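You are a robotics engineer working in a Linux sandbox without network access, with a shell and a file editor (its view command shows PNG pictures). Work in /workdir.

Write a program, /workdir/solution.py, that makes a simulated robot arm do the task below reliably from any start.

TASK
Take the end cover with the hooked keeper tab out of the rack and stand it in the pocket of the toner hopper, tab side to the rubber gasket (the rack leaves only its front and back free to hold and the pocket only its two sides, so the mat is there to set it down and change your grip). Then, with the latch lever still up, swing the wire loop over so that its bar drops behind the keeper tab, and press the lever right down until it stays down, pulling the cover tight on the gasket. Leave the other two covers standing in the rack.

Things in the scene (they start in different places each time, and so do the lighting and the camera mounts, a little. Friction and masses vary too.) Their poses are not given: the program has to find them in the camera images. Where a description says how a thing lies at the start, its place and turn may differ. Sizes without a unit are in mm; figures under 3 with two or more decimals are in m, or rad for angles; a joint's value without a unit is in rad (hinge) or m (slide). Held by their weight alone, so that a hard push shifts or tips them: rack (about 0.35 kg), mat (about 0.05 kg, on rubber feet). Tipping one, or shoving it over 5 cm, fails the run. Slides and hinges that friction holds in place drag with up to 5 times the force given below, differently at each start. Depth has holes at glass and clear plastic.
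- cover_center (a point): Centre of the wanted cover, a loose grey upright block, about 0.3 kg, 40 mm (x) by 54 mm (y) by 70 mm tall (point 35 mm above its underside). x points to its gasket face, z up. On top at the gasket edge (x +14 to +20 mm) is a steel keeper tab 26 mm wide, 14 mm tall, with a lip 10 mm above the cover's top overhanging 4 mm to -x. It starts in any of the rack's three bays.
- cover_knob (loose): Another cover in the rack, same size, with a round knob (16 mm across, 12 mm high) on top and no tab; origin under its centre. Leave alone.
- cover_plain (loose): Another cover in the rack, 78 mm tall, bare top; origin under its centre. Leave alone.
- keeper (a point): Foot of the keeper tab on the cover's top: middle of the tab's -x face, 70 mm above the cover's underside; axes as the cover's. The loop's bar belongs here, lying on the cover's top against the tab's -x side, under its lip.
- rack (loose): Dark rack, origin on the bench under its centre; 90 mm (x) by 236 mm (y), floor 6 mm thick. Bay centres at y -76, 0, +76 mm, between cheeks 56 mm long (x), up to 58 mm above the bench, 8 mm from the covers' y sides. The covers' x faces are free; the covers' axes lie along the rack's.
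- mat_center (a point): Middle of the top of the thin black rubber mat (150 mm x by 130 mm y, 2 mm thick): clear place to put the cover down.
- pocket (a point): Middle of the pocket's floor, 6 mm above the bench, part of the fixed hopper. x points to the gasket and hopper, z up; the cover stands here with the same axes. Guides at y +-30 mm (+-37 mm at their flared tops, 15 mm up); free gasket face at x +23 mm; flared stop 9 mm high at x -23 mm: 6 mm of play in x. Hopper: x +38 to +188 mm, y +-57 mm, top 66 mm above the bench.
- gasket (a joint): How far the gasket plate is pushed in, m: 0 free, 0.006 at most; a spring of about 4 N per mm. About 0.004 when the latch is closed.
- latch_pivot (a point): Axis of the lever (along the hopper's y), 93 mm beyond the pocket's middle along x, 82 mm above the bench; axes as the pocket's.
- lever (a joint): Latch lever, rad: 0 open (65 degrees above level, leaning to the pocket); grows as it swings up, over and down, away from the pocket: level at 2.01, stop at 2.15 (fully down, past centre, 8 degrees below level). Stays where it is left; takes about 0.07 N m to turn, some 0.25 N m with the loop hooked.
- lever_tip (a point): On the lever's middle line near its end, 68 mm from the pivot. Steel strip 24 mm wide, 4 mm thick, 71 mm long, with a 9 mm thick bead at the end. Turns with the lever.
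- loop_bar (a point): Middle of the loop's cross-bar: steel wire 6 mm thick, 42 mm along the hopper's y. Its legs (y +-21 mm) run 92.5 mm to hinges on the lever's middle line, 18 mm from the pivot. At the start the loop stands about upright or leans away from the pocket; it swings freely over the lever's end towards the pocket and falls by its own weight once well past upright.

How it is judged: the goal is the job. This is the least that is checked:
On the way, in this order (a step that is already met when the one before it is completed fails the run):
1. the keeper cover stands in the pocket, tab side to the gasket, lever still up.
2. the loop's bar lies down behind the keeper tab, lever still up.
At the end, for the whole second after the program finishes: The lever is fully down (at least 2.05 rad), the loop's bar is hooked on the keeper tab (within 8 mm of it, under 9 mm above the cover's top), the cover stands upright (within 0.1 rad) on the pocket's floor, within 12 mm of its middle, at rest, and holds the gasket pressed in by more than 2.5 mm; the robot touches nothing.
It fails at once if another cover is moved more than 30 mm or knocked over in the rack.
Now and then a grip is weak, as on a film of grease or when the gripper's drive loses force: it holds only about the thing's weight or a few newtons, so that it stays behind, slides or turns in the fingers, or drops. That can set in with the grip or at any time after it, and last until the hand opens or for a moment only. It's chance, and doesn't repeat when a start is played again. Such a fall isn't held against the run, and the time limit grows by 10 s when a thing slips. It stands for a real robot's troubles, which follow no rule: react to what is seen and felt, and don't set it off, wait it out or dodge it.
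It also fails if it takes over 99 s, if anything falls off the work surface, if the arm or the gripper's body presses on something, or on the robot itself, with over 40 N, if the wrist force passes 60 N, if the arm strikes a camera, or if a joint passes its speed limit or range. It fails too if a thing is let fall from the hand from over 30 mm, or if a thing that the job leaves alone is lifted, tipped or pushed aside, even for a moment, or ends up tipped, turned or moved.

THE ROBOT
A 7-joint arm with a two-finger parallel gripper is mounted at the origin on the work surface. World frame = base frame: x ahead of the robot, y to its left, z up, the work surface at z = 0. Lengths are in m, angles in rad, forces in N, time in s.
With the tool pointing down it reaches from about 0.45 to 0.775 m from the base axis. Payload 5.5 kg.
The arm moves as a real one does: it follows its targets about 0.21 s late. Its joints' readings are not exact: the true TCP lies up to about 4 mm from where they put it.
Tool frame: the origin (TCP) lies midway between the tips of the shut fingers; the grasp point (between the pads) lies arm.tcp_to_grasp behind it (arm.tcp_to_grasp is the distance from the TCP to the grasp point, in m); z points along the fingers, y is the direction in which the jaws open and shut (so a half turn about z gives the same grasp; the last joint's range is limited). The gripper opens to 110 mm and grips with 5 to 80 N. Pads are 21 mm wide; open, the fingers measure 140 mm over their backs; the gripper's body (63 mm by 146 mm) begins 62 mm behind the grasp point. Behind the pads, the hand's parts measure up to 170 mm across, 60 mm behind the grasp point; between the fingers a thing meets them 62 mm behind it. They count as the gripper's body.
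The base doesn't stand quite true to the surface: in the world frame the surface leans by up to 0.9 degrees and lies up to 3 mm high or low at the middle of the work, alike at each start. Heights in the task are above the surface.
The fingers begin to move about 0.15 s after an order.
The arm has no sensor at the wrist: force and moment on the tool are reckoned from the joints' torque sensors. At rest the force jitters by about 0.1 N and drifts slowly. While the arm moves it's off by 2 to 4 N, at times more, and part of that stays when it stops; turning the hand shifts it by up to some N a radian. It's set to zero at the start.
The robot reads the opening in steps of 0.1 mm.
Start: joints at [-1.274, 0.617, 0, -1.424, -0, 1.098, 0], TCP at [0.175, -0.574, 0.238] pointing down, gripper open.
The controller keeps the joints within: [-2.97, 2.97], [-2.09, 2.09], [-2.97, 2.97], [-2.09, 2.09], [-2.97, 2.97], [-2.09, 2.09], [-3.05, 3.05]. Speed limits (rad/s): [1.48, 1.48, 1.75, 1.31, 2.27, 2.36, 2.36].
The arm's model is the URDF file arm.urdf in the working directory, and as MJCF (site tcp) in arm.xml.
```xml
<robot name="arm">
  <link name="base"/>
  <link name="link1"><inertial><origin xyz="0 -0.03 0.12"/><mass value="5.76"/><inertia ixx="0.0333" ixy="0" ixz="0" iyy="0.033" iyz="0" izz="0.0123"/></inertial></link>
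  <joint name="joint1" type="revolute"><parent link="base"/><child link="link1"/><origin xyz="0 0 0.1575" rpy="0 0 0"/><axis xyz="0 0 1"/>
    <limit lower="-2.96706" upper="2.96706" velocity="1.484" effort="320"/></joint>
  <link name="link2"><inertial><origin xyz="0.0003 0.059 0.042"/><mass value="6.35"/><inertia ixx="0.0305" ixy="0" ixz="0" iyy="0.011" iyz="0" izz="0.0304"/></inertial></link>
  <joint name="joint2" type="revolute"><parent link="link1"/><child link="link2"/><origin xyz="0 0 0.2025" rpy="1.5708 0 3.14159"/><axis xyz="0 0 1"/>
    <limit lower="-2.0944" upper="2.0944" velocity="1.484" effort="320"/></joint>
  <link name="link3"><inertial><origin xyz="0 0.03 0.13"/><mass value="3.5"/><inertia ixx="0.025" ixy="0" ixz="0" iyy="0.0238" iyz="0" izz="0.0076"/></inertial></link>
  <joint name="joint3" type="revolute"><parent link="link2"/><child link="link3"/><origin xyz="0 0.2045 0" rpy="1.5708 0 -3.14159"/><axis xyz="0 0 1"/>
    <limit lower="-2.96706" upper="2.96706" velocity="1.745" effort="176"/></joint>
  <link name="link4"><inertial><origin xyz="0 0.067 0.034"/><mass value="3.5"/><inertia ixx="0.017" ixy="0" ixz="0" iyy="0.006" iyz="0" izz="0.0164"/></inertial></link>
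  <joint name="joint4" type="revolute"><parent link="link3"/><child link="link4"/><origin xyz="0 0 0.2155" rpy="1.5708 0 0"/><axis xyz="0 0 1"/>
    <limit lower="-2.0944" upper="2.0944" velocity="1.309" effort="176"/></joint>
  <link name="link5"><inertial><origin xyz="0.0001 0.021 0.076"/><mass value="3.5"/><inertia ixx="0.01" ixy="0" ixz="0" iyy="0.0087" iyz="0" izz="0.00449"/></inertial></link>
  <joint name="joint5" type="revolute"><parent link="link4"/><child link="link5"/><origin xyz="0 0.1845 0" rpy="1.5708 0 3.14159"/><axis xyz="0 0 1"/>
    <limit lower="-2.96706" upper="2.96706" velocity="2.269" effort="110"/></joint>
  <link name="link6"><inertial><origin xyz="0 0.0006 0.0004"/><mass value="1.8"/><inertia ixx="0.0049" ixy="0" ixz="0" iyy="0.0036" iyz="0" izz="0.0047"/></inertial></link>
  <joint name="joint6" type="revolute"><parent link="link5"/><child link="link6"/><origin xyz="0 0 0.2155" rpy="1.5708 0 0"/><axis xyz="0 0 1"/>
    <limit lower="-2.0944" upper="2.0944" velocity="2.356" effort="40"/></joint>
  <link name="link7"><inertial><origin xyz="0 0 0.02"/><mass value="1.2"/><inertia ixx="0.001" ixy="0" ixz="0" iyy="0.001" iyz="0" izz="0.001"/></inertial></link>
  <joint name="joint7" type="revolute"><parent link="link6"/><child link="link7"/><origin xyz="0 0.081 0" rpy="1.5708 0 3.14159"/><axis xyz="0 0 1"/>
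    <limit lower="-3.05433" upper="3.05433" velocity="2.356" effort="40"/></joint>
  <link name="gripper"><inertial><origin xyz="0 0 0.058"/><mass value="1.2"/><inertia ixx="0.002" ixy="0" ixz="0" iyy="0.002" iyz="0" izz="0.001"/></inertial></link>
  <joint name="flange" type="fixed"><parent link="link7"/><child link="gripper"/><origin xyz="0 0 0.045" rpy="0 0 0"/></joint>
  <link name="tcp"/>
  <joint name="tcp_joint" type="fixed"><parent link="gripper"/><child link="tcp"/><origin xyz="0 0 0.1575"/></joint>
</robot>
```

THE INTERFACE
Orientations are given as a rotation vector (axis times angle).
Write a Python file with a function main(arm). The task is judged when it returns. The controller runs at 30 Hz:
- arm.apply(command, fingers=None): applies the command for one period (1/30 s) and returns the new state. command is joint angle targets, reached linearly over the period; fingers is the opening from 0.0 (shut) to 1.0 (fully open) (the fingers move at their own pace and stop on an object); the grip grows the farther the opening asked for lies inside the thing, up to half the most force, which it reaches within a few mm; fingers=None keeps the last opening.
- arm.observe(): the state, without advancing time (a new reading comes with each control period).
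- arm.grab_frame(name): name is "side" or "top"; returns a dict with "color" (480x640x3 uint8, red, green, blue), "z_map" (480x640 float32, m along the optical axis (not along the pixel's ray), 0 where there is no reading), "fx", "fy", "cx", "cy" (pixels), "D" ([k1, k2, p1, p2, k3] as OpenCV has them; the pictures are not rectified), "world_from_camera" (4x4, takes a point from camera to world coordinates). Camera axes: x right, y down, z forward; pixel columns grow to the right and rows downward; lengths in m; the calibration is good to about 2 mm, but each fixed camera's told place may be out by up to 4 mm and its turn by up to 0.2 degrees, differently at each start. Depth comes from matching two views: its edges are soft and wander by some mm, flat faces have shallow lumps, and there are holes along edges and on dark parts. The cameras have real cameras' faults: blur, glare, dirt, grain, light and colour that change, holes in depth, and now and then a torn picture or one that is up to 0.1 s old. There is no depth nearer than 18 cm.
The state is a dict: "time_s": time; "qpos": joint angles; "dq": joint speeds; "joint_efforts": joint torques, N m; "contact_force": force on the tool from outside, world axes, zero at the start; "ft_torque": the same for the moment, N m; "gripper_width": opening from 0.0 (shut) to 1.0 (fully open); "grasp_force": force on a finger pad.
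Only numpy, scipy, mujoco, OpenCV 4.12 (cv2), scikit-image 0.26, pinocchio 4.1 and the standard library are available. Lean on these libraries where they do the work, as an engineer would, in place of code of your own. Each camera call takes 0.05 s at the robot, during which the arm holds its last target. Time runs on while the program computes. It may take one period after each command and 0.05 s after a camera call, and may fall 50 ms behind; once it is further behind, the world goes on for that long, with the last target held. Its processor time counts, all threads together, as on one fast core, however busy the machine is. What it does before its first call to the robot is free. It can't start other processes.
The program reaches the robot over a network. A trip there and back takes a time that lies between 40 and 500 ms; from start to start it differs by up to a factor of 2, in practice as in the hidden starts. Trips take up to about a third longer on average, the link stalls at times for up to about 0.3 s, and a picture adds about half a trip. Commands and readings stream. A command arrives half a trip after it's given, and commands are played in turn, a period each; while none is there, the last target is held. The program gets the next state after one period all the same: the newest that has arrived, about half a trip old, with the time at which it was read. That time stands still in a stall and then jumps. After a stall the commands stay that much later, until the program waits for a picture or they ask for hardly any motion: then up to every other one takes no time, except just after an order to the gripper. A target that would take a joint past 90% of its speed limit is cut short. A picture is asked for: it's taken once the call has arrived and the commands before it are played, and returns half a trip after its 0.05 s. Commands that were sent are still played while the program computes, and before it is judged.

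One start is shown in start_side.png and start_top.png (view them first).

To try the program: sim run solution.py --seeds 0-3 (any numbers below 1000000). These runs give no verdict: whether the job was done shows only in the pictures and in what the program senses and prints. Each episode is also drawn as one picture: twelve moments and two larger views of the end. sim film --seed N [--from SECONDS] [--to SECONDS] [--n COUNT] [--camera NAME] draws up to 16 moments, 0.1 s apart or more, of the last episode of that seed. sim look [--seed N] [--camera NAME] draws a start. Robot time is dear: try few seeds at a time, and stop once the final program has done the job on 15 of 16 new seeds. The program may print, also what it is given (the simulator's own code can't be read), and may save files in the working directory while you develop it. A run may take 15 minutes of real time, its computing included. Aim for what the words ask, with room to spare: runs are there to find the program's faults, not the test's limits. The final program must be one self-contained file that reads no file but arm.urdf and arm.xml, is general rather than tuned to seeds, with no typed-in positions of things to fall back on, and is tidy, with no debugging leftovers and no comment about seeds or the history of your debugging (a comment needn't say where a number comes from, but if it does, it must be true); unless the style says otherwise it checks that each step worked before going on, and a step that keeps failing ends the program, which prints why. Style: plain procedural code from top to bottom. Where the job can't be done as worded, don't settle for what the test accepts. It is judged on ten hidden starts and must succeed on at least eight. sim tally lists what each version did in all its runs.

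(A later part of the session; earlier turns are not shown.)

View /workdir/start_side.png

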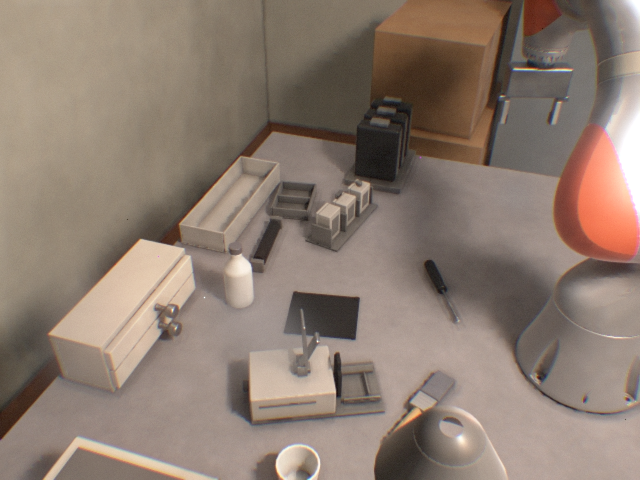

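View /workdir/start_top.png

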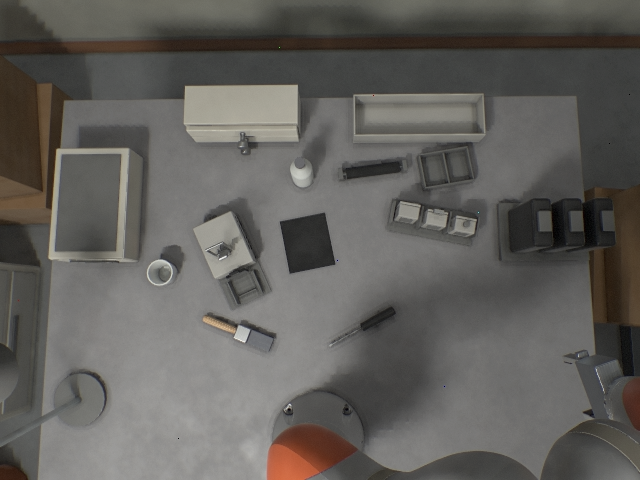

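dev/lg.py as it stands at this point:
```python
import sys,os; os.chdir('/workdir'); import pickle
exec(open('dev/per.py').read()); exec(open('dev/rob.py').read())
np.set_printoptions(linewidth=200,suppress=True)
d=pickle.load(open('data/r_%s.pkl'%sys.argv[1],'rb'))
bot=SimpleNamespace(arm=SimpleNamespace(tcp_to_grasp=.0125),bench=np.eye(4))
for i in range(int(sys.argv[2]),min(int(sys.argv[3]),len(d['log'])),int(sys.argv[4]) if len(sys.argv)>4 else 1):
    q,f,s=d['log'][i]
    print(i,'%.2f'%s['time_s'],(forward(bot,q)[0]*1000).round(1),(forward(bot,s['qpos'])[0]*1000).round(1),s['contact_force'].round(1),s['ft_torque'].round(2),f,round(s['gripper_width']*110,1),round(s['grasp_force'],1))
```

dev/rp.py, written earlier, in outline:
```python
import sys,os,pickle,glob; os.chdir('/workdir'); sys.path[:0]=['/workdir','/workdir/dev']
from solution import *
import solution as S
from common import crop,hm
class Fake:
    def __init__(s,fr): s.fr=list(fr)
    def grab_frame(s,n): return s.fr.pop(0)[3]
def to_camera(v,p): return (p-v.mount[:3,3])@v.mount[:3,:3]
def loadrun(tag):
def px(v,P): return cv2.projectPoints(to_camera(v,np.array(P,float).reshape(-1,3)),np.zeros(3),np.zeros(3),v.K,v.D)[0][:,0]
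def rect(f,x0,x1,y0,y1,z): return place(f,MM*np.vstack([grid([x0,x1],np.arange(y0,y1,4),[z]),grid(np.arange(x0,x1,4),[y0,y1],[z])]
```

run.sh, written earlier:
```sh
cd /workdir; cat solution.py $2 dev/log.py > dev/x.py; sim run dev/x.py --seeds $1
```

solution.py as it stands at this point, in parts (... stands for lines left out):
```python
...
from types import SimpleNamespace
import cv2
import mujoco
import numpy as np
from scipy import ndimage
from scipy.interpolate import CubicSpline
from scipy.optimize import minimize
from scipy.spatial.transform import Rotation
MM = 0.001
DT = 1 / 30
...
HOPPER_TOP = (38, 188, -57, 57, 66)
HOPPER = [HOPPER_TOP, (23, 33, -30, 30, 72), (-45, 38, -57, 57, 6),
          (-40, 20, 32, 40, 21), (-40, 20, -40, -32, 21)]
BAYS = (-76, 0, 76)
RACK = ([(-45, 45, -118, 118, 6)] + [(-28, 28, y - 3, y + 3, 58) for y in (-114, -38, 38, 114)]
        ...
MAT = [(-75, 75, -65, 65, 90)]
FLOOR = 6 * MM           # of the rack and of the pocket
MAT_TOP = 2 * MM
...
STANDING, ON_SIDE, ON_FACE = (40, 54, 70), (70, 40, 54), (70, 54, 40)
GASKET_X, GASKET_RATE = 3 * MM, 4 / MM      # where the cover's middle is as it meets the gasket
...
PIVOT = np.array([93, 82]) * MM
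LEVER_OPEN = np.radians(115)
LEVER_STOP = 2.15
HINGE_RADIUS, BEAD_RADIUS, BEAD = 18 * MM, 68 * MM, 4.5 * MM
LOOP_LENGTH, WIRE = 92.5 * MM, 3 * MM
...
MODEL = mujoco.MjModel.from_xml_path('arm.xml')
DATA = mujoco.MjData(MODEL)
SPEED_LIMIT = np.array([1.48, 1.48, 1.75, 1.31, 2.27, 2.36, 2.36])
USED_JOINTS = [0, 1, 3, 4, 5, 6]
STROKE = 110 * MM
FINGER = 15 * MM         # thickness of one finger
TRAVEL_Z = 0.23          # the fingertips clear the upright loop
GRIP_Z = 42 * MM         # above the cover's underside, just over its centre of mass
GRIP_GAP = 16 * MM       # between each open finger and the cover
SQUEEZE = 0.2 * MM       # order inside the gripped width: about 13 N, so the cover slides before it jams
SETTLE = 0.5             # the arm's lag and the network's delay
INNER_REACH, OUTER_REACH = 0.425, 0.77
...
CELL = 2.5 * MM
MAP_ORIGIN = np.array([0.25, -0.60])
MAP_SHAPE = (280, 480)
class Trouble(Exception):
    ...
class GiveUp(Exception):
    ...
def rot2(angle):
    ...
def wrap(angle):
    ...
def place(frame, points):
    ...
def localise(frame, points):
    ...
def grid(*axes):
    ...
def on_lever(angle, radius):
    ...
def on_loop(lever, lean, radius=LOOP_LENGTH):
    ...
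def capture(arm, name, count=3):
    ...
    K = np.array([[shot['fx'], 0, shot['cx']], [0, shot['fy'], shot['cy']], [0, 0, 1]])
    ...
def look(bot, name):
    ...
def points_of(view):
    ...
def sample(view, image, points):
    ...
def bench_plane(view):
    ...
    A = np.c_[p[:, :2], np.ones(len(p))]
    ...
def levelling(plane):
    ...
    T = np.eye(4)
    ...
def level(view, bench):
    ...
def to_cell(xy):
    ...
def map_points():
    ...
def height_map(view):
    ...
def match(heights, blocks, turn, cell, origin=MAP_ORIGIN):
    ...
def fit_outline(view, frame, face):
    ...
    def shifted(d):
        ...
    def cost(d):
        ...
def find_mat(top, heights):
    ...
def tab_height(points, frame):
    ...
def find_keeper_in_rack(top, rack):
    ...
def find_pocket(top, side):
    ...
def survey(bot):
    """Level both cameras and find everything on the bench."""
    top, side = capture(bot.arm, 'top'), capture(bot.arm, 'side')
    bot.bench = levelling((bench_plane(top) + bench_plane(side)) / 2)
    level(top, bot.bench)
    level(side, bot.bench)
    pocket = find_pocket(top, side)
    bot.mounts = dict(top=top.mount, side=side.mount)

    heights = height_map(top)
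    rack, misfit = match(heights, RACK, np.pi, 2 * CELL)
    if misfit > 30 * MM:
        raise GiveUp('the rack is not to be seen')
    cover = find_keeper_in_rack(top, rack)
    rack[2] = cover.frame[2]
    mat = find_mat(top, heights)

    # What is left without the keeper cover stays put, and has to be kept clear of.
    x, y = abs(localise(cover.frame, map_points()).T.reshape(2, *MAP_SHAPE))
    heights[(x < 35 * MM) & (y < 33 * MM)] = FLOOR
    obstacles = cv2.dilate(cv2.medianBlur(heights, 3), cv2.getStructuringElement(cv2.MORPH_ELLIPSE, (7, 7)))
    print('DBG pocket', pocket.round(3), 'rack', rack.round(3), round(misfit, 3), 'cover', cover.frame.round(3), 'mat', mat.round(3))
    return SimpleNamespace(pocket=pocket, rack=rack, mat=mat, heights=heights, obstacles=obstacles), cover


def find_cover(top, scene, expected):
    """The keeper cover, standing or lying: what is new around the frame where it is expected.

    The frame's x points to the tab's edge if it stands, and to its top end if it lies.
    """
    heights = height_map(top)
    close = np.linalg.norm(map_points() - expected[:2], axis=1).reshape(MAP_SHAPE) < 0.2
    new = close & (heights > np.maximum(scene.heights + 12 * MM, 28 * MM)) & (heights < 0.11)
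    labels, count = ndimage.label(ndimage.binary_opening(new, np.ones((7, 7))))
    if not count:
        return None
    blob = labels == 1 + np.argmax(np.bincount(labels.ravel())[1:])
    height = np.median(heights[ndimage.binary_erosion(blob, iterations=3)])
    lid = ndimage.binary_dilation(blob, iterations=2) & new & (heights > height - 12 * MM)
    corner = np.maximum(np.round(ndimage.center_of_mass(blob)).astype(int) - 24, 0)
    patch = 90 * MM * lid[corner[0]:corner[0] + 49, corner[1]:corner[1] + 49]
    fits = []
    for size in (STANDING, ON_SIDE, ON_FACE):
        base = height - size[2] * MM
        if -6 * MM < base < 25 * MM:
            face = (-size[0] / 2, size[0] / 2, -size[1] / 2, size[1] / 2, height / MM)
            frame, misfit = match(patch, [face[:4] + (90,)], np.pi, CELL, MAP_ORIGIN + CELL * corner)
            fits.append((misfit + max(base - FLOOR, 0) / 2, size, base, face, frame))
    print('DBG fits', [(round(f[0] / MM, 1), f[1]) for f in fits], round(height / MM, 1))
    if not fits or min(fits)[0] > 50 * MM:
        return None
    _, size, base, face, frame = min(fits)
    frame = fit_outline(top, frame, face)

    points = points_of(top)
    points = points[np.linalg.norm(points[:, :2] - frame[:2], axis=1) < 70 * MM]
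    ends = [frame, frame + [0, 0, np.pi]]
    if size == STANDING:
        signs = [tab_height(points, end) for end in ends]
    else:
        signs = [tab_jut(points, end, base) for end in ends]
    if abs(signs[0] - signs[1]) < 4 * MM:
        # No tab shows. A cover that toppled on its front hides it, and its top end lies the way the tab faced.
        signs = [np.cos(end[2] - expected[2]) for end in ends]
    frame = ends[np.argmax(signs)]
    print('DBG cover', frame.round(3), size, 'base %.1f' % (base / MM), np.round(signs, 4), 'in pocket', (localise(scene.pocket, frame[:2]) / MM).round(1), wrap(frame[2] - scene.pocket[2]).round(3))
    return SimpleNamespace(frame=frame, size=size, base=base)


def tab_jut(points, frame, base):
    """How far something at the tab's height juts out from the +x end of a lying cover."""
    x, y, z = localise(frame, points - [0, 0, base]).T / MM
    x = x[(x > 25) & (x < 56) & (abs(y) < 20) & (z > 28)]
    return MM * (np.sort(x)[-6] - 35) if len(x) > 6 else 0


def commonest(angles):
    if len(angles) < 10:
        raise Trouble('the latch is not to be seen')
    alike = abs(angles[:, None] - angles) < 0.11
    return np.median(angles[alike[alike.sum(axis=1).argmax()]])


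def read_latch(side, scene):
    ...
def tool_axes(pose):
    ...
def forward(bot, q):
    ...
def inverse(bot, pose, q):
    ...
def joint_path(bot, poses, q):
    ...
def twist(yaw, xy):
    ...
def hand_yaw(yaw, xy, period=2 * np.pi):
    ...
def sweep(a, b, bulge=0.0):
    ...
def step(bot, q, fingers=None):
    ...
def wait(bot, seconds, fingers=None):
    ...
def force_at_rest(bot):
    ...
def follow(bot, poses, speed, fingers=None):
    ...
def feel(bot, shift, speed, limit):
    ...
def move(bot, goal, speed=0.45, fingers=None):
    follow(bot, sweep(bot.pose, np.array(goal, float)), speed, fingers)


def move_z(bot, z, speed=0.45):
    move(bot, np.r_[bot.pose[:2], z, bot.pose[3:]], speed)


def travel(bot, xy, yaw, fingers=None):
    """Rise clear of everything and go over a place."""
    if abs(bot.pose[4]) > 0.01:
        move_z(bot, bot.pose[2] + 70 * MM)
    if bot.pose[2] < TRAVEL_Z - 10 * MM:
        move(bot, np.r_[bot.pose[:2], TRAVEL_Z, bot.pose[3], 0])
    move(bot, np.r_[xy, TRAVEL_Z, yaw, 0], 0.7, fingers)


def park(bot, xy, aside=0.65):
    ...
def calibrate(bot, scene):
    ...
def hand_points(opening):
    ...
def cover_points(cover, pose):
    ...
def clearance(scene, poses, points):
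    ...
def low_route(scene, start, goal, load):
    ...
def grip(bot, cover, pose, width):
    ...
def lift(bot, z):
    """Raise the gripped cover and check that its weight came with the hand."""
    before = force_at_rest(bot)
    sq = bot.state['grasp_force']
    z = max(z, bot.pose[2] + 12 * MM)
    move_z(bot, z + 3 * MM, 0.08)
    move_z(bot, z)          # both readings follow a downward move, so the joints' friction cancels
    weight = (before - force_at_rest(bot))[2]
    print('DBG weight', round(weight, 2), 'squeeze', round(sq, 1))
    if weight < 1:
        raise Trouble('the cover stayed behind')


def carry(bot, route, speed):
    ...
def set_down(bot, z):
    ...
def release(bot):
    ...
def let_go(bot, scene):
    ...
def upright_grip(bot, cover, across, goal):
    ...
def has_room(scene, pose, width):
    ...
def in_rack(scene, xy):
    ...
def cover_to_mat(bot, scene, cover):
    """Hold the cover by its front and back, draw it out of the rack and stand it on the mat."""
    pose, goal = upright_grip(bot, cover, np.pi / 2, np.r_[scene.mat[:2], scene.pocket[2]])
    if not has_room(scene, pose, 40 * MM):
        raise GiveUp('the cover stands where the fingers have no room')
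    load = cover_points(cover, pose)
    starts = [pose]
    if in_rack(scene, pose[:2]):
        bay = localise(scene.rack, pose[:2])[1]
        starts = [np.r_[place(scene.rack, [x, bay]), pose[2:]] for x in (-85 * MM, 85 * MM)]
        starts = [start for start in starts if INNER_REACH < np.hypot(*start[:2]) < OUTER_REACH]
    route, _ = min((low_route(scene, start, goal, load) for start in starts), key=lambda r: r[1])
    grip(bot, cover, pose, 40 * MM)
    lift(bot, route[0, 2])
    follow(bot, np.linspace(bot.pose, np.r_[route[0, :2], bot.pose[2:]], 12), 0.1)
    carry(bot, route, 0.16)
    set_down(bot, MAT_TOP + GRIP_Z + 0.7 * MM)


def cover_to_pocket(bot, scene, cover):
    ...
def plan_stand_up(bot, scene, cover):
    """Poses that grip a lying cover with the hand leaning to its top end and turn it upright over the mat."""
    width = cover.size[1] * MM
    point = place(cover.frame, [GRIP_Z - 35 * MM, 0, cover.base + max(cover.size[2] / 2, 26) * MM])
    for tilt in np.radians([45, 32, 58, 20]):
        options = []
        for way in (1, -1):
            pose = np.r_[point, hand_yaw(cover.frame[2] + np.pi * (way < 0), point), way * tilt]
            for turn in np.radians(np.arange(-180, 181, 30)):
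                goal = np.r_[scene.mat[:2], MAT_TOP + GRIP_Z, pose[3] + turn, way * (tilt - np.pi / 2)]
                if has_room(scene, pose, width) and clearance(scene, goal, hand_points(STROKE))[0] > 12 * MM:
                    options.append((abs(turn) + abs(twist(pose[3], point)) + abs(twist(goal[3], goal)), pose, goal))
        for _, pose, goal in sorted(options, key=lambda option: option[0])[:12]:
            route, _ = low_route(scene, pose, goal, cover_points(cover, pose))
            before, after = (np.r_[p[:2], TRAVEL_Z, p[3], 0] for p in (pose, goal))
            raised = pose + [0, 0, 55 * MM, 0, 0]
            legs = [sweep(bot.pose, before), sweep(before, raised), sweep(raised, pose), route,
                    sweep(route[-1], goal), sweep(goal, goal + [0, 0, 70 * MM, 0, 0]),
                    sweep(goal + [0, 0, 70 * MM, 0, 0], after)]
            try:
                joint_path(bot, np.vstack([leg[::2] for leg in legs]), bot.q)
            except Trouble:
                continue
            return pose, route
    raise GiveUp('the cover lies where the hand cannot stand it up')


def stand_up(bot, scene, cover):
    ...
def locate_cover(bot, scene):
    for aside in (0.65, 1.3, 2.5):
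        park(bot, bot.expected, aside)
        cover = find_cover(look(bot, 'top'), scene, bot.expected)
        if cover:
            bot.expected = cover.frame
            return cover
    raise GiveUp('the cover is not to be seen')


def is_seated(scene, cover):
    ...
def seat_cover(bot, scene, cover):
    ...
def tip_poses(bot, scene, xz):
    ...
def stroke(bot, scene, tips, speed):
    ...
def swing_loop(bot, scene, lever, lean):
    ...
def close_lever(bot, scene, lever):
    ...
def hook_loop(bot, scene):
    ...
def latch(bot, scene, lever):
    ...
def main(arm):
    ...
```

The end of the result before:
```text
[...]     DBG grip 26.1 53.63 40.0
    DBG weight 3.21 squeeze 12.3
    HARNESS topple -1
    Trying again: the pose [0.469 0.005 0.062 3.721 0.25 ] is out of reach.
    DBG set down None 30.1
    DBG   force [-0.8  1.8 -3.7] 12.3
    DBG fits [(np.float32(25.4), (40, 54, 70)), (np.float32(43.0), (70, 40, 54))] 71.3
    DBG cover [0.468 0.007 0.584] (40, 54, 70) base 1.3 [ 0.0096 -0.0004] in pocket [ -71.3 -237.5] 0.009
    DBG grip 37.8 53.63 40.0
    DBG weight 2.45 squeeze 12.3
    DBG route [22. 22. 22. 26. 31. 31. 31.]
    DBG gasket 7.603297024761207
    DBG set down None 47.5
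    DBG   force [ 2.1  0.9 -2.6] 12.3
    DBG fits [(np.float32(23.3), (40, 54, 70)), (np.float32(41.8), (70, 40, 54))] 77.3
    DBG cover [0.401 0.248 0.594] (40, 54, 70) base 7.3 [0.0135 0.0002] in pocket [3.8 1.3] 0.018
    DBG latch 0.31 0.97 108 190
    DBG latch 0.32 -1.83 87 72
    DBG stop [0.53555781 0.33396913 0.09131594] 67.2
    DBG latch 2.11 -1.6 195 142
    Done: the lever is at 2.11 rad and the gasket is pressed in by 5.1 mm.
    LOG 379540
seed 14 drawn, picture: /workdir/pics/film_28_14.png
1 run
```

```bash
cd /workdir; sim film --seed 12 --from 29 --to 38.5 --n 12 --camera side; python dev/lg.py 368735 770 970 5
```

```text
picture: /workdir/pics/part_0_12.png
770 29.05 [441.7  -9.4  24.4] [441.7  -9.4  26.1] [-2.   0.   1.3] [1.29 0.45 0.27] 0.596969696969697 72.0 0.0
775 29.08 [441.7  -9.4  24.4] [441.7  -9.4  25.7] [-1.9  0.9  1.4] [1.21 0.48 0.08] 0.501010101010101 72.0 0.0
780 29.38 [441.7  -9.4  24.4] [441.7  -9.4  24.5] [-2.6  0.8  1.1] [1.11 0.27 0.2 ] 0.40505050505050505 64.0 0.0
785 29.54 [441.7  -9.4  24.4] [441.7  -9.4  24.4] [-2.7  0.8  0.9] [1.07 0.19 0.21] 0.30909090909090914 63.6 0.0
790 29.72 [441.7  -9.4  24.4] [441.7  -9.4  24.4] [-2.8  0.9  0.8] [1.07 0.18 0.2 ] None 54.3 0.0
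795 29.88 [441.7  -9.4  24.4] [441.7  -9.4  24.4] [-2.8  0.9  0.8] [1.06 0.17 0.19] None 43.9 0.0
800 30.04 [441.7  -9.4  24.4] [441.8  -9.4  24.4] [-2.1  1.   0.7] [1.09 0.12 0.2 ] None 39.7 40.0
805 30.21 [441.7  -9.4  24.4] [441.8  -9.4  24.4] [-2.1  1.   0.7] [1.08 0.11 0.2 ] None 39.7 40.0
810 30.38 [441.7  -9.4  24.4] [441.8  -9.4  24.4] [-2.1  1.   0.6] [1.07 0.09 0.21] None 39.7 40.0
815 30.55 [441.7  -9.4  24.4] [441.8  -9.4  24.4] [-2.1  1.   0.5] [1.08 0.09 0.21] None 39.7 40.0
820 30.72 [441.7  -9.4  24.4] [441.7  -9.4  24.4] [-2.4  1.   0.8] [1.06 0.13 0.18] None 39.8 12.6
825 30.88 [441.7  -9.4  27.6] [441.7  -9.4  24.4] [-2.5  1.1  0.8] [1.06 0.12 0.19] None 39.8 12.6
830 31.05 [441.7  -9.2  37.7] [441.8  -9.4  24.4] [-2.6  1.2  0.7] [1.04 0.1  0.16] None 39.8 12.6
835 31.23 [441.7  -9.1  48.8] [441.7  -9.4  24.7] [-2.   0.8 -2.6] [1.37 0.24 0.13] None 39.8 12.6
840 31.38 [441.7  -9.   55.3] [441.7  -9.3  28.8] [-2.6  0.2 -3.7] [ 1.29 -0.04  0.31] None 39.8 12.6
845 31.55 [441.7  -9.   54.1] [441.7  -9.2  37.8] [-4.6 -0.5 -4.9] [ 1.12 -0.61  0.78] None 39.8 12.6
850 31.71 [441.7  -9.   52.6] [441.8  -9.   47.2] [-1.2 -1.7 -2.4] [1.5  0.19 0.54] None 39.8 12.6
855 31.88 [441.7  -9.   52.6] [441.8  -8.9  53.2] [-1.  -0.4 -0.9] [1.55 0.54 0.2 ] None 39.8 12.6
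860 32.04 [441.7  -9.   52.6] [441.7  -8.9  53.4] [-1.3 -0.6 -0.2] [1.77 0.78 0.29] None 39.8 12.6
865 32.21 [441.7  -9.   52.6] [441.7  -8.9  52.7] [-1.2 -0.4 -1.1] [1.63 0.61 0.24] None 39.8 12.6
870 32.38 [441.7  -8.6  52.9] [441.7  -8.9  52.5] [-1.1 -0.7 -1.3] [1.64 0.55 0.31] None 39.8 12.6
875 32.55 [441.2  -7.   55. ] [441.6  -8.7  52.5] [-0.1  0.3 -3.6] [1.33 0.28 0.04] None 39.8 12.6
880 32.58 [440.7  -5.   58.8] [441.5  -8.6  52.5] [-0.1  1.2 -3.1] [ 1.34  0.45 -0.15] None 39.8 12.6
885 32.88 [440.3  -3.2  61.8] [440.8  -7.1  54.9] [-2.   1.1 -3.8] [ 1.01 -0.11  0.11] None 39.8 12.6
890 33.05 [439.8  -1.6  63.2] [439.7  -5.8  56.9] [-1.2 -1.  -2.8] [1.19 0.07 0.34] None 39.8 12.6
895 33.22 [439.4  -0.1  63.8] [438.4  -4.3  59.4] [-2.2 -1.4 -3.1] [ 1.   -0.42  0.54] None 39.8 12.6
900 33.38 [439.    1.4  63.9] [437.4  -2.5  61.3] [-1.9  0.2 -2. ] [ 0.58 -0.16  0.08] None 39.8 12.6
905 33.55 [438.6   3.   63.9] [437.1  -1.   62.4] [-1.6 -0.6 -4.1] [ 0.45 -0.57  0.19] None 39.8 12.6
910 33.72 [438.    4.9  63.3] [436.8   0.2  62.9] [-2.3  0.7 -3. ] [ 0.1  -0.58 -0.03] None 39.8 12.6
915 33.88 [437.3   7.5  62.3] [436.3   1.3  62.8] [-0.7  0.4 -1.5] [-0.1  -0.04 -0.09] None 39.8 12.6
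920 34.05 [436.5  10.2  61.1] [435.2   2.8  62. ] [-1.4  0.6 -1.8] [-0.34 -0.37 -0.1 ] None 39.8 12.6
925 34.22 [436.   12.   60.7] [433.9   5.3  60.4] [-2.3  0.2 -0.9] [-0.68 -0.58 -0.17] None 39.8 12.6
930 34.38 [435.8  12.6  60.6] [434.    8.6  59.3] [-1.6 -3.6  3.5] [-1.08 -0.72 -0.16] None 39.8 12.5
935 34.56 [435.8  12.6  60.6] [435.   11.1  59.6] [-0.1 -1.  -2. ] [-1.12 -0.73 -0.2 ] None 39.8 12.6
940 34.72 [435.8  12.6  60.6] [435.4  12.1  60. ] [-0.7 -0.3 -2.3] [-1.43 -0.45 -0.13] None 39.8 12.6
945 34.88 [435.8  12.6  60.6] [435.7  12.4  60.4] [-1.8 -0.2 -1.8] [-1.41 -0.65 -0.27] None 39.8 12.6
950 35.05 [435.8  12.6  58.6] [435.7  12.5  60.5] [-2.  -0.5 -2. ] [-1.32 -0.74 -0.27] None 39.8 12.6
955 35.22 [435.8  12.5  55.3] [435.8  12.5  59.9] [-1.5 -0.9 -1.6] [-1.25 -0.57 -0.1 ] None 39.8 12.6
960 35.38 [435.8  12.5  54.2] [435.6  12.8  58.1] [-7.5 -3.7 26.9] [1.75 0.9  0.4 ] None 39.8 13.3
965 35.55 [435.8  12.6  58.5] [435.4  13.   55.9] [-7.2 -1.  31.2] [1.5  1.67 0.44] None 39.8 13.9
```

View /workdir/pics/part_0_12.png

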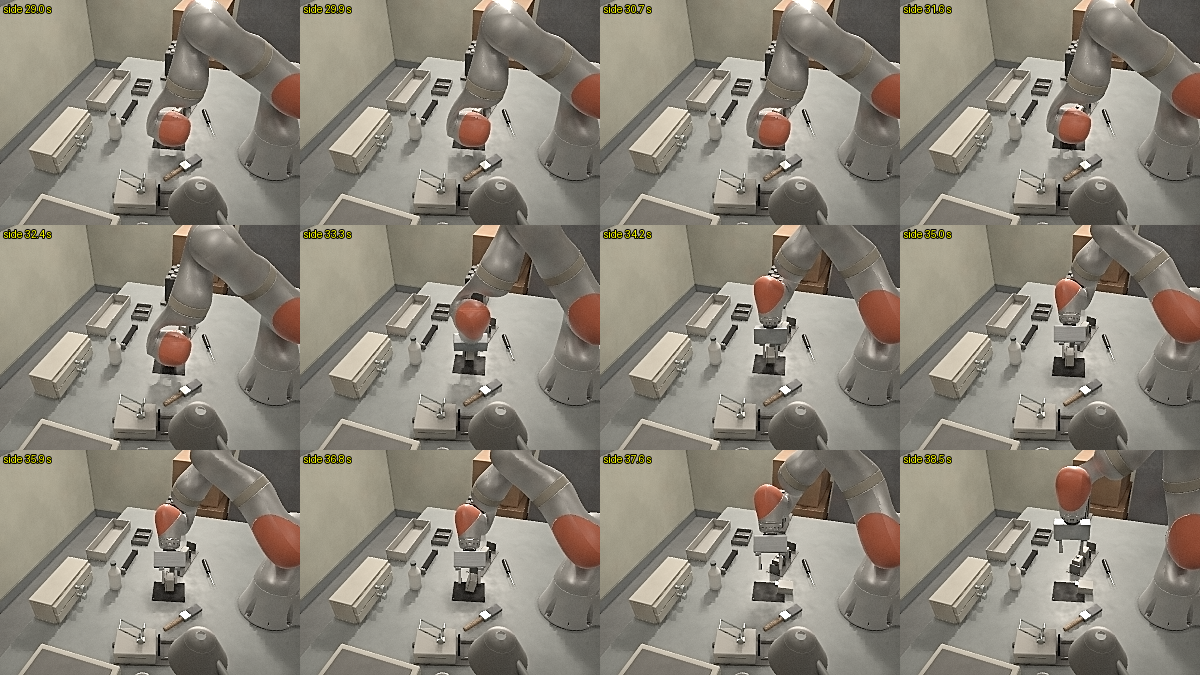

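```bash
cd /workdir; cat > dev/t8.py <<'E'
from rp import *
ims=[]
for tag,k,fr in(('368735',3,[.443,-.013,1.848]),('368735',4,[.36,-.003,.181]),('382404',4,[.565,.125,.379])):
    d,sc,V=loadrun(tag); v=V[k]; fr=np.array(fr)
    L=localise(fr,points_of(v))/MM; L=L[(abs(L[:,0])<70)&(abs(L[:,1])<22)&(L[:,2]<100)]
    im=np.zeros((500,500,3),np.uint8)
    for p in L: cv2.circle(im,(int(250+p[0]*3.5),int(400-p[2]*3.5)),1,(255,int(128+p[1]*5),255),-1)
    cv2.rectangle(im,(250-122,400),(250+122,400-189),(0,0,255))
    ims.append(np.hstack([show(v,np.r_[fr[:2],.03],30,500),show(v,np.r_[fr[:2],.03],30,500,depth=True),im]))
cv2.imwrite('pics/a.png',np.vstack(ims))
E
python dev/t8.py
```

View /workdir/pics/a.png

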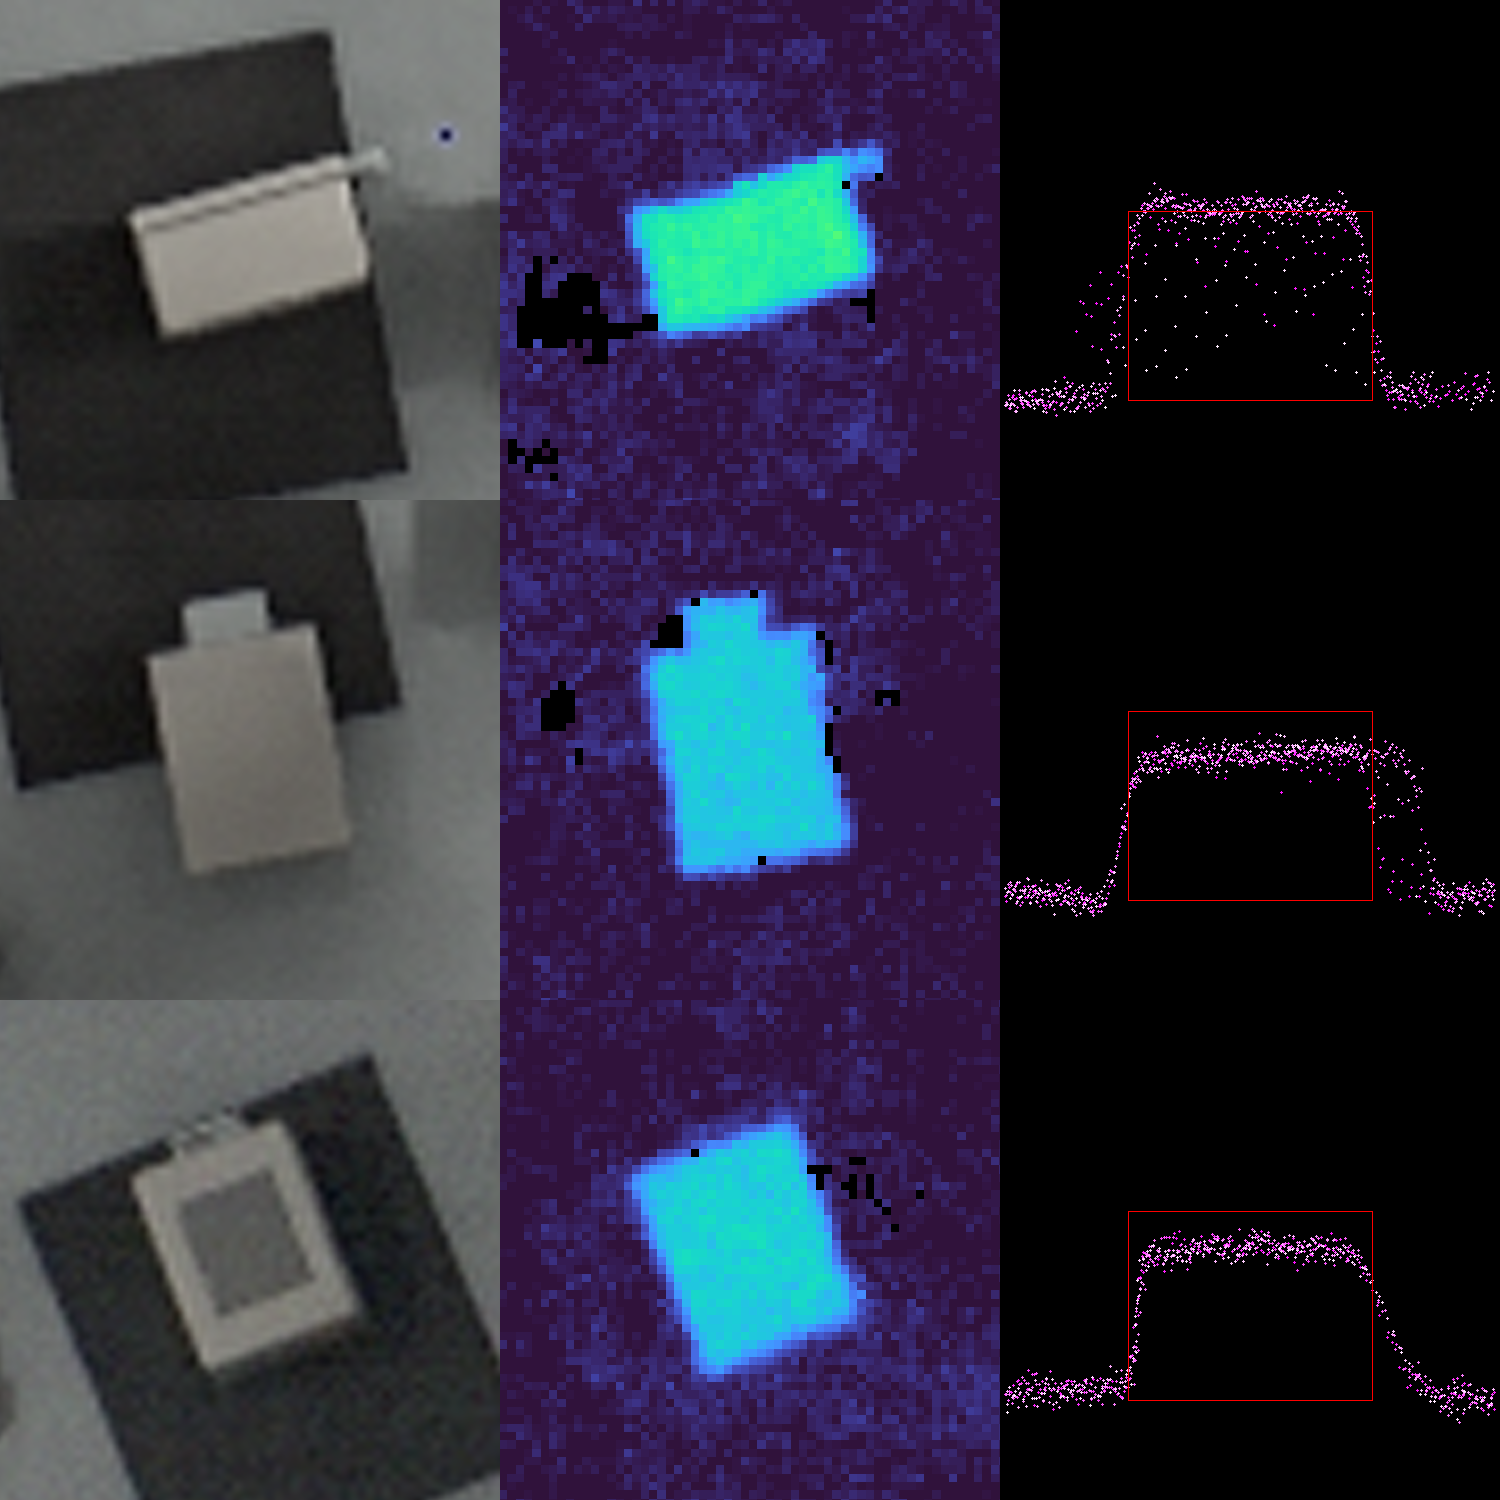

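```bash
cd /workdir; python - <<'E'
s=open('solution.py').read()
def rep(a,b):
    global s
    assert a in s,a
    s=s.replace(a,b)
def between(a,b,new):
    global s
    i=s.index(a); j=s.index(b,i) if b else len(s)
    s=s[:i]+new+s[j:]
between("def find_cover","    heights = height_map(top)\n    close",'''def find_cover(top, scene, near):
    """The keeper cover, standing or lying: what is new around the place near. Its yaw may be half a turn off."""
''')
rep("map_points() - expected[:2]","map_points() - near")
between("    frame = fit_outline(top, frame, face)\n\n    points","def commonest",'''    return SimpleNamespace(frame=fit_outline(top, frame, face), size=size, base=base)


def tab_points(view, scene, cover):
    """How many points show something raised beyond the +x end and beyond the -x end of a lying cover."""
    points = points_of(view)
    points = points[np.linalg.norm(points[:, :2] - cover.frame[:2], axis=1) < 55 * MM]
    ground = scene.heights[tuple(np.clip(to_cell(points[:, :2]), 0, np.array(MAP_SHAPE) - 1).T)]
    points = points[points[:, 2] > np.maximum(ground, cover.base) + 13 * MM]
    middle = [0, 0, cover.base + cover.size[2] * MM / 2]
    points, eye = localise(cover.frame, points - middle), localise(cover.frame, view.mount[:3, 3] - middle)
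    # Sight lines that graze the block give false depths, so only those that miss it count.
    half = (np.array(cover.size) / 2 + 4) * MM
    cuts = np.sort([(-half - eye) / (points - eye), (half - eye) / (points - eye)], axis=0)
    clear = (cuts[0].max(axis=1) > cuts[1].min(axis=1)) & (abs(points[:, 1]) < 24 * MM)
    return np.array([np.sum(clear & (way * points[:, 0] > 36 * MM)) for way in (1, -1)])


def orient(bot, scene, top, cover):
    """Point the cover's x to the tab's edge if it stands, or to its top end if it lies."""
    ends = [cover.frame, cover.frame + [0, 0, np.pi]]
    if cover.size == STANDING:
        points = points_of(top)
        points = points[np.linalg.norm(points[:, :2] - cover.frame[:2], axis=1) < 50 * MM]
        signs = [tab_height(points, end) / MM for end in ends]
    else:
        signs = tab_points(top, scene, cover) + tab_points(look(bot, 'side'), scene, cover)
    print('DBG signs', signs)
    if abs(signs[0] - signs[1]) < 5 and cover.size != ON_SIDE:
        # A cover that toppled on its front hides the tab, and its top end lies the way the tab faced.
        signs = [np.cos(end[2] - bot.expected[2]) for end in ends]
    cover.frame = ends[np.argmax(signs)]
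    print('DBG cover', cover.frame.round(3), cover.size, 'base %.1f' % (cover.base / MM), 'in pocket', (localise(scene.pocket, cover.frame[:2]) / MM).round(1), wrap(cover.frame[2] - scene.pocket[2]).round(3))


''')
rep('''        cover = find_cover(look(bot, 'top'), scene, bot.expected)
        if cover:
''','''        top = look(bot, 'top')
        cover = find_cover(top, scene, bot.expected[:2])
        if cover:
            orient(bot, scene, top, cover)
''')
rep('''    mat = find_mat(top, heights)

''','''    mat = find_mat(top, heights)[:2]
    radius = np.hypot(*mat)
    mat *= 1 + np.clip(0.56 - radius, -20 * MM, 20 * MM) / radius       # the part of it that is easiest to reach

''')
rep("scene.mat[:2]","scene.mat")
rep('''def travel(bot, xy, yaw, fingers=None):
    """Rise clear of everything and go over a place."""
''','''def overhead(xy, yaw):
    """The upright pose at travelling height that is nearest to being over xy."""
    radius = np.hypot(*xy)
    return np.r_[xy * np.clip(radius, INNER_REACH, OUTER_REACH) / radius, TRAVEL_Z, yaw, 0]


def travel(bot, xy, yaw, fingers=None):
    """Rise clear of everything and go over a place."""
''')
rep("move(bot, np.r_[bot.pose[:2], TRAVEL_Z, bot.pose[3], 0])","move(bot, overhead(bot.pose[:2], bot.pose[3]))")
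rep("move(bot, np.r_[xy, TRAVEL_Z, yaw, 0], 0.7, fingers)","move(bot, overhead(xy, yaw), 0.7, fingers)")
rep("before, after = (np.r_[p[:2], TRAVEL_Z, p[3], 0] for p in (pose, goal))","before, after = overhead(pose[:2], pose[3]), overhead(goal[:2], goal[3])")
rep("if weight < 1:","if weight < 0.8:")
open('solution.py','w').write(s)
E
cat > dev/weak.py <<'E'

_carry, _step, _H = carry, step, dict(n=0, k=None, last=None)
def carry(bot, route, speed):
    _H['n'] += 1
    if _H['n'] == WHICH: _H['k'] = 0
    return _carry(bot, route, speed)
def step(bot, q, fingers=None):
    if fingers is not None: _H['last'] = fingers
    elif _H['k'] is not None:
        _H['k'] += 1
        if _H['k'] == DELAY:
            fingers = _H['last'] + (bot.state['grasp_force'] - FORCE) / 36 / 110; print('HARNESS weak', bot.state['time_s'], bot.pose.round(3)); _H['k'] = None
    _step(bot, q, fingers)
E
(echo "WHICH,DELAY,FORCE=1,20,1.0"; cat dev/weak.py) > dev/h4.py; (echo "WHICH,DELAY,FORCE=2,20,1.0"; cat dev/weak.py) > dev/h5.py;  (echo "WHICH,DELAY,FORCE=2,45,-20"; cat dev/weak.py) > dev/h6.py
bash dev/run.sh 12 dev/h1.py & sleep 2; cat solution.py dev/h4.py dev/log.py > dev/x4.py; cat solution.py dev/h5.py dev/log.py > dev/x5.py; cat solution.py dev/h6.py dev/log.py > dev/x6.py; wait; sim run dev/x4.py --seeds 15; sim run dev/x5.py --seeds 16-17; sim run dev/x6.py --seeds 18
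```

```text
seed 12: ran (78.32 s, 2.33 s of it while the program computed)
  peaks (forces smoothed over 0.04 s; joint_speed as a share of its limit): {'wrist_N': 26.22, 'joint_speed': 0.75}
  printed:
    DBG pocket [0.358 0.342 0.282] rack [ 0.42  -0.22   6.114] 0.019 cover [ 0.402 -0.294  6.114] mat [0.455 0.016]
    DBG hand [-0.7761803   3.41862858  1.21600757]
    DBG grip 11.4 39.68 40.0
    DBG weight 3.91 squeeze 12.7
    DBG route [18. 17. 17. 19. 20. 20. 20.]
    HARNESS topple 1
    Trying again: harness.
    DBG fits [(np.float32(23.2), (70, 40, 54)), (np.float32(42.1), (70, 54, 40))] 56.4
    DBG signs [ 0 12]
    DBG cover [ 0.464 -0.015  5.031] (70, 40, 54) base 2.4 in pocket [   3.3 -371.9] -1.535
    DBG stand up [ 0.47 -0.02  0.03  1.89 -0.56] [0.45 0.02 0.07 1.89 1.01] 24.1
    DBG grip 30.2 39.68 39.9
    DBG weight 1.34 squeeze 13.6
    DBG route [14. 18. 23. 24. 25. 25. 25.]
    DBG set down None 36.1
    DBG   force [-1.5  1.8 -2.8] 13.6
    DBG fits [(np.float32(28.5), (40, 54, 70)), (np.float32(46.0), (70, 40, 54))] 72.1
    DBG signs [np.float64(12.643012329466899), np.float64(0.7016681457173632)]
    DBG cover [0.454 0.019 0.31 ] (40, 54, 70) base 2.1 in pocket [   3.3 -336.6] 0.028
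    DBG grip 45.4 53.63 40.0
    DBG weight 3.38 squeeze 12.8
    DBG route [20. 19. 22. 31. 33. 33. 32.]
    DBG gasket 6.247473387107393
    DBG set down None 55.5
    DBG   force [ 0.5 -0.5 -2.2] 12.8
    DBG fits [(np.float32(21.8), (40, 54, 70)), (np.float32(41.5), (70, 40, 54))] 76.4
    DBG signs [np.float64(11.9745843890895), np.float64(-0.5487104358484629)]
    DBG cover [0.36  0.345 0.28 ] (40, 54, 70) base 6.4 in pocket [3.  2.4] -0.002
    DBG latch 0.32 0.98 96 230
    DBG latch 0.32 -1.92 75 120
    DBG stop [0.51458439 0.387145   0.0910336 ] 75.3
    DBG latch 2.12 -1.61 202 167
    Done: the lever is at 2.12 rad and the gasket is pressed in by 10.1 mm.
    LOG 368735
seed 12 drawn, picture: /workdir/pics/film_29_12.png
1 run
seed 15: ran (57.43 s, 1.91 s of it while the program computed)
  peaks (forces smoothed over 0.04 s; joint_speed as a share of its limit): {'wrist_N': 23.19, 'joint_speed': 0.73}
  printed:
    DBG pocket [0.527 0.266 0.218] rack [ 0.52  -0.3   -0.071] 0.02 cover [ 0.523 -0.223 -0.071] mat [ 0.505 -0.016]
    DBG hand [-5.34322904  1.97039366  2.07317663]
    DBG grip 10.3 39.68 40.0
    DBG weight 5.65 squeeze 13.4
    DBG route [19. 19. 19. 20. 21. 21. 21.]
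    HARNESS weak 13.9083 [ 0.453 -0.138  0.062  4.752  0.   ]
    DBG set down [ 0.50494989 -0.01566263  0.05863995] 16.2
    DBG   force [-4.7 -4.6 -1.8] 1.3
    DBG fits [(np.float32(24.5), (40, 54, 70)), (np.float32(43.4), (70, 40, 54))] 71.0
    DBG signs [np.float64(11.52224613287349), np.float64(0.6010409147311719)]
    DBG cover [ 0.509 -0.017  0.229] (40, 54, 70) base 1.0 in pocket [ -79.4 -272. ] 0.011
    DBG grip 24.2 53.63 39.9
    DBG weight 5.51 squeeze 14.0
    DBG route [21. 20. 19. 21. 28. 32. 33.]
    DBG gasket 7.439627924187852
    DBG set down None 34.1
    DBG   force [-5.5 -0.9  0.2] 14.0
    DBG fits [(np.float32(27.1), (40, 54, 70)), (np.float32(41.2), (70, 40, 54))] 76.8
    DBG signs [np.float64(12.28037649305358), np.float64(0.11329719042286968)]
    DBG cover [0.53  0.268 0.22 ] (40, 54, 70) base 6.8 in pocket [3.5 1.8] 0.002
    DBG latch 0.27 0.98 73 139
    DBG latch 0.26 -1.91 60 82
    DBG stop [0.68716181 0.30147935 0.09186684] 54.4
    DBG latch 2.12 -1.61 153 123
    Done: the lever is at 2.12 rad and the gasket is pressed in by 5.6 mm.
    LOG 354409
seed 15 drawn, picture: /workdir/pics/film_30_15.png
1 run
seed 16: ran (60.14 s, 2.02 s of it while the program computed)
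  peaks (forces smoothed over 0.04 s; joint_speed as a share of its limit): {'wrist_N': 24.55, 'joint_speed': 0.74}
  printed:
    DBG pocket [0.51  0.269 0.356] rack [ 0.525 -0.295  0.146] 0.02 cover [ 0.53  -0.369  0.146] mat [0.485 0.01 ]
    DBG hand [-0.44632385 -1.45567624  0.39561566]
    DBG grip 10.8 39.68 40.0
    DBG weight 3.32 squeeze 12.6
    DBG route [18. 18. 18. 19. 21. 22. 22.]
    DBG set down None 18.2
    DBG   force [-1.6  8.  -2.9] 12.6
    DBG fits [(np.float32(25.1), (40, 54, 70)), (np.float32(44.0), (70, 40, 54))] 72.0
    DBG signs [np.float64(10.050054217051951), np.float64(-0.6460081893842187)]
    DBG cover [0.487 0.011 0.337] (40, 54, 70) base 2.0 in pocket [-110.5 -233.3] -0.02
    DBG grip 26.3 53.73 39.8
    DBG weight 5.17 squeeze 16.5
    DBG route [18. 19. 19. 22. 30. 33. 33.]
    HARNESS weak 28.9 [0.481 0.072 0.061 3.484 0.   ]
    DBG no gasket
    DBG set down None 35.6
    DBG   force [3.8 2.  3.3] 1.2
    DBG fits [(np.float32(25.4), (40, 54, 70)), (np.float32(44.1), (70, 40, 54))] 75.4
    DBG signs [np.float64(16.80180138954107), np.float64(2.1084552798448897)]
    DBG cover [0.511 0.271 0.335] (40, 54, 70) base 5.4 in pocket [2.4 1.9] -0.021
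    DBG latch 0.26 0.98 70 180
    DBG latch 0.27 -1.91 44 89
    DBG stop [0.66305873 0.32568265 0.08849872] 57.3
    DBG latch 2.13 -1.61 170 140
    Done: the lever is at 2.13 rad and the gasket is pressed in by 4.0 mm.
    LOG 360466
seed 17: stopped at 30.32 s: the force at the wrist passed 60 N (30.32 s, 1.47 s of it while the program computed)
  peaks (forces smoothed over 0.04 s; joint_speed as a share of its limit): {'wrist_N': 63.26, 'joint_speed': 0.72}
  printed:
    DBG pocket [0.519 0.217 0.366] rack [ 0.375 -0.34   0.044] 0.021 cover [ 0.375 -0.413  0.044] mat [0.557 0.057]
    DBG hand [-3.02635098  3.10074601  1.09417574]
    DBG grip 11.2 39.68 40.0
    DBG weight 4.89 squeeze 12.6
    DBG route [22. 23. 21. 19. 19. 20. 20.]
    DBG set down None 18.9
    DBG   force [ 0.1 -4.  -2. ] 12.6
    DBG fits [(np.float32(24.6), (40, 54, 70)), (np.float32(43.5), (70, 40, 54))] 72.6
    DBG signs [np.float64(14.09663398191988), np.float64(-0.1535395854295416)]
    DBG cover [0.557 0.057 0.37 ] (40, 54, 70) base 2.6 in pocket [ -21.7 -162.8] 0.004
    DBG grip 27.0 53.63 40.0
    DBG weight 3.79 squeeze 12.4
    DBG route [20. 20. 24. 31. 32. 32. 32.]
    HARNESS weak 29.625 [0.535 0.127 0.071 3.51  0.   ]
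    Trying again: the cover slipped out of the fingers.
    LOG 387257
seed 16 drawn, picture: /workdir/pics/film_32_16.png
seed 17 drawn, picture: /workdir/pics/film_32_17.png
2 run
seed 18: stopped at 30.66 s: the force at the wrist passed 60 N (30.66 s, 1.47 s of it while the program computed)
  peaks (forces smoothed over 0.04 s; joint_speed as a share of its limit): {'wrist_N': 60.35, 'joint_speed': 0.74}
  printed:
    DBG pocket [0.38  0.273 0.234] rack [ 0.48  -0.32   0.025] 0.02 cover [ 0.468 -0.243  0.025] mat [ 0.45  -0.094]
    DBG hand [-2.78427092  2.88042336  0.56191925]
    DBG grip 11.1 39.68 40.0
    DBG weight 4.26 squeeze 12.7
    DBG route [18. 17. 18. 18. 19. 20. 21.]
    DBG set down None 17.3
    DBG   force [ 5.1 -2.9 -2.1] 12.7
    DBG fits [(np.float32(21.3), (40, 54, 70)), (np.float32(42.9), (70, 40, 54))] 72.0
    DBG signs [np.float64(10.30510120682925), np.float64(-0.3422645847008994)]
    DBG cover [ 0.454 -0.093  0.245] (40, 54, 70) base 2.0 in pocket [ -13.2 -373.3] 0.011
    DBG grip 25.5 53.63 39.9
    DBG weight 5.55 squeeze 13.9
    DBG route [21. 23. 29. 32. 32. 32. 32.]
    HARNESS weak 28.9167 [0.419 0.094 0.074 3.381 0.   ]
    Trying again: the cover slipped out of the fingers.
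    LOG 368189
seed 18 drawn, picture: /workdir/pics/film_33_18.png
1 run
```

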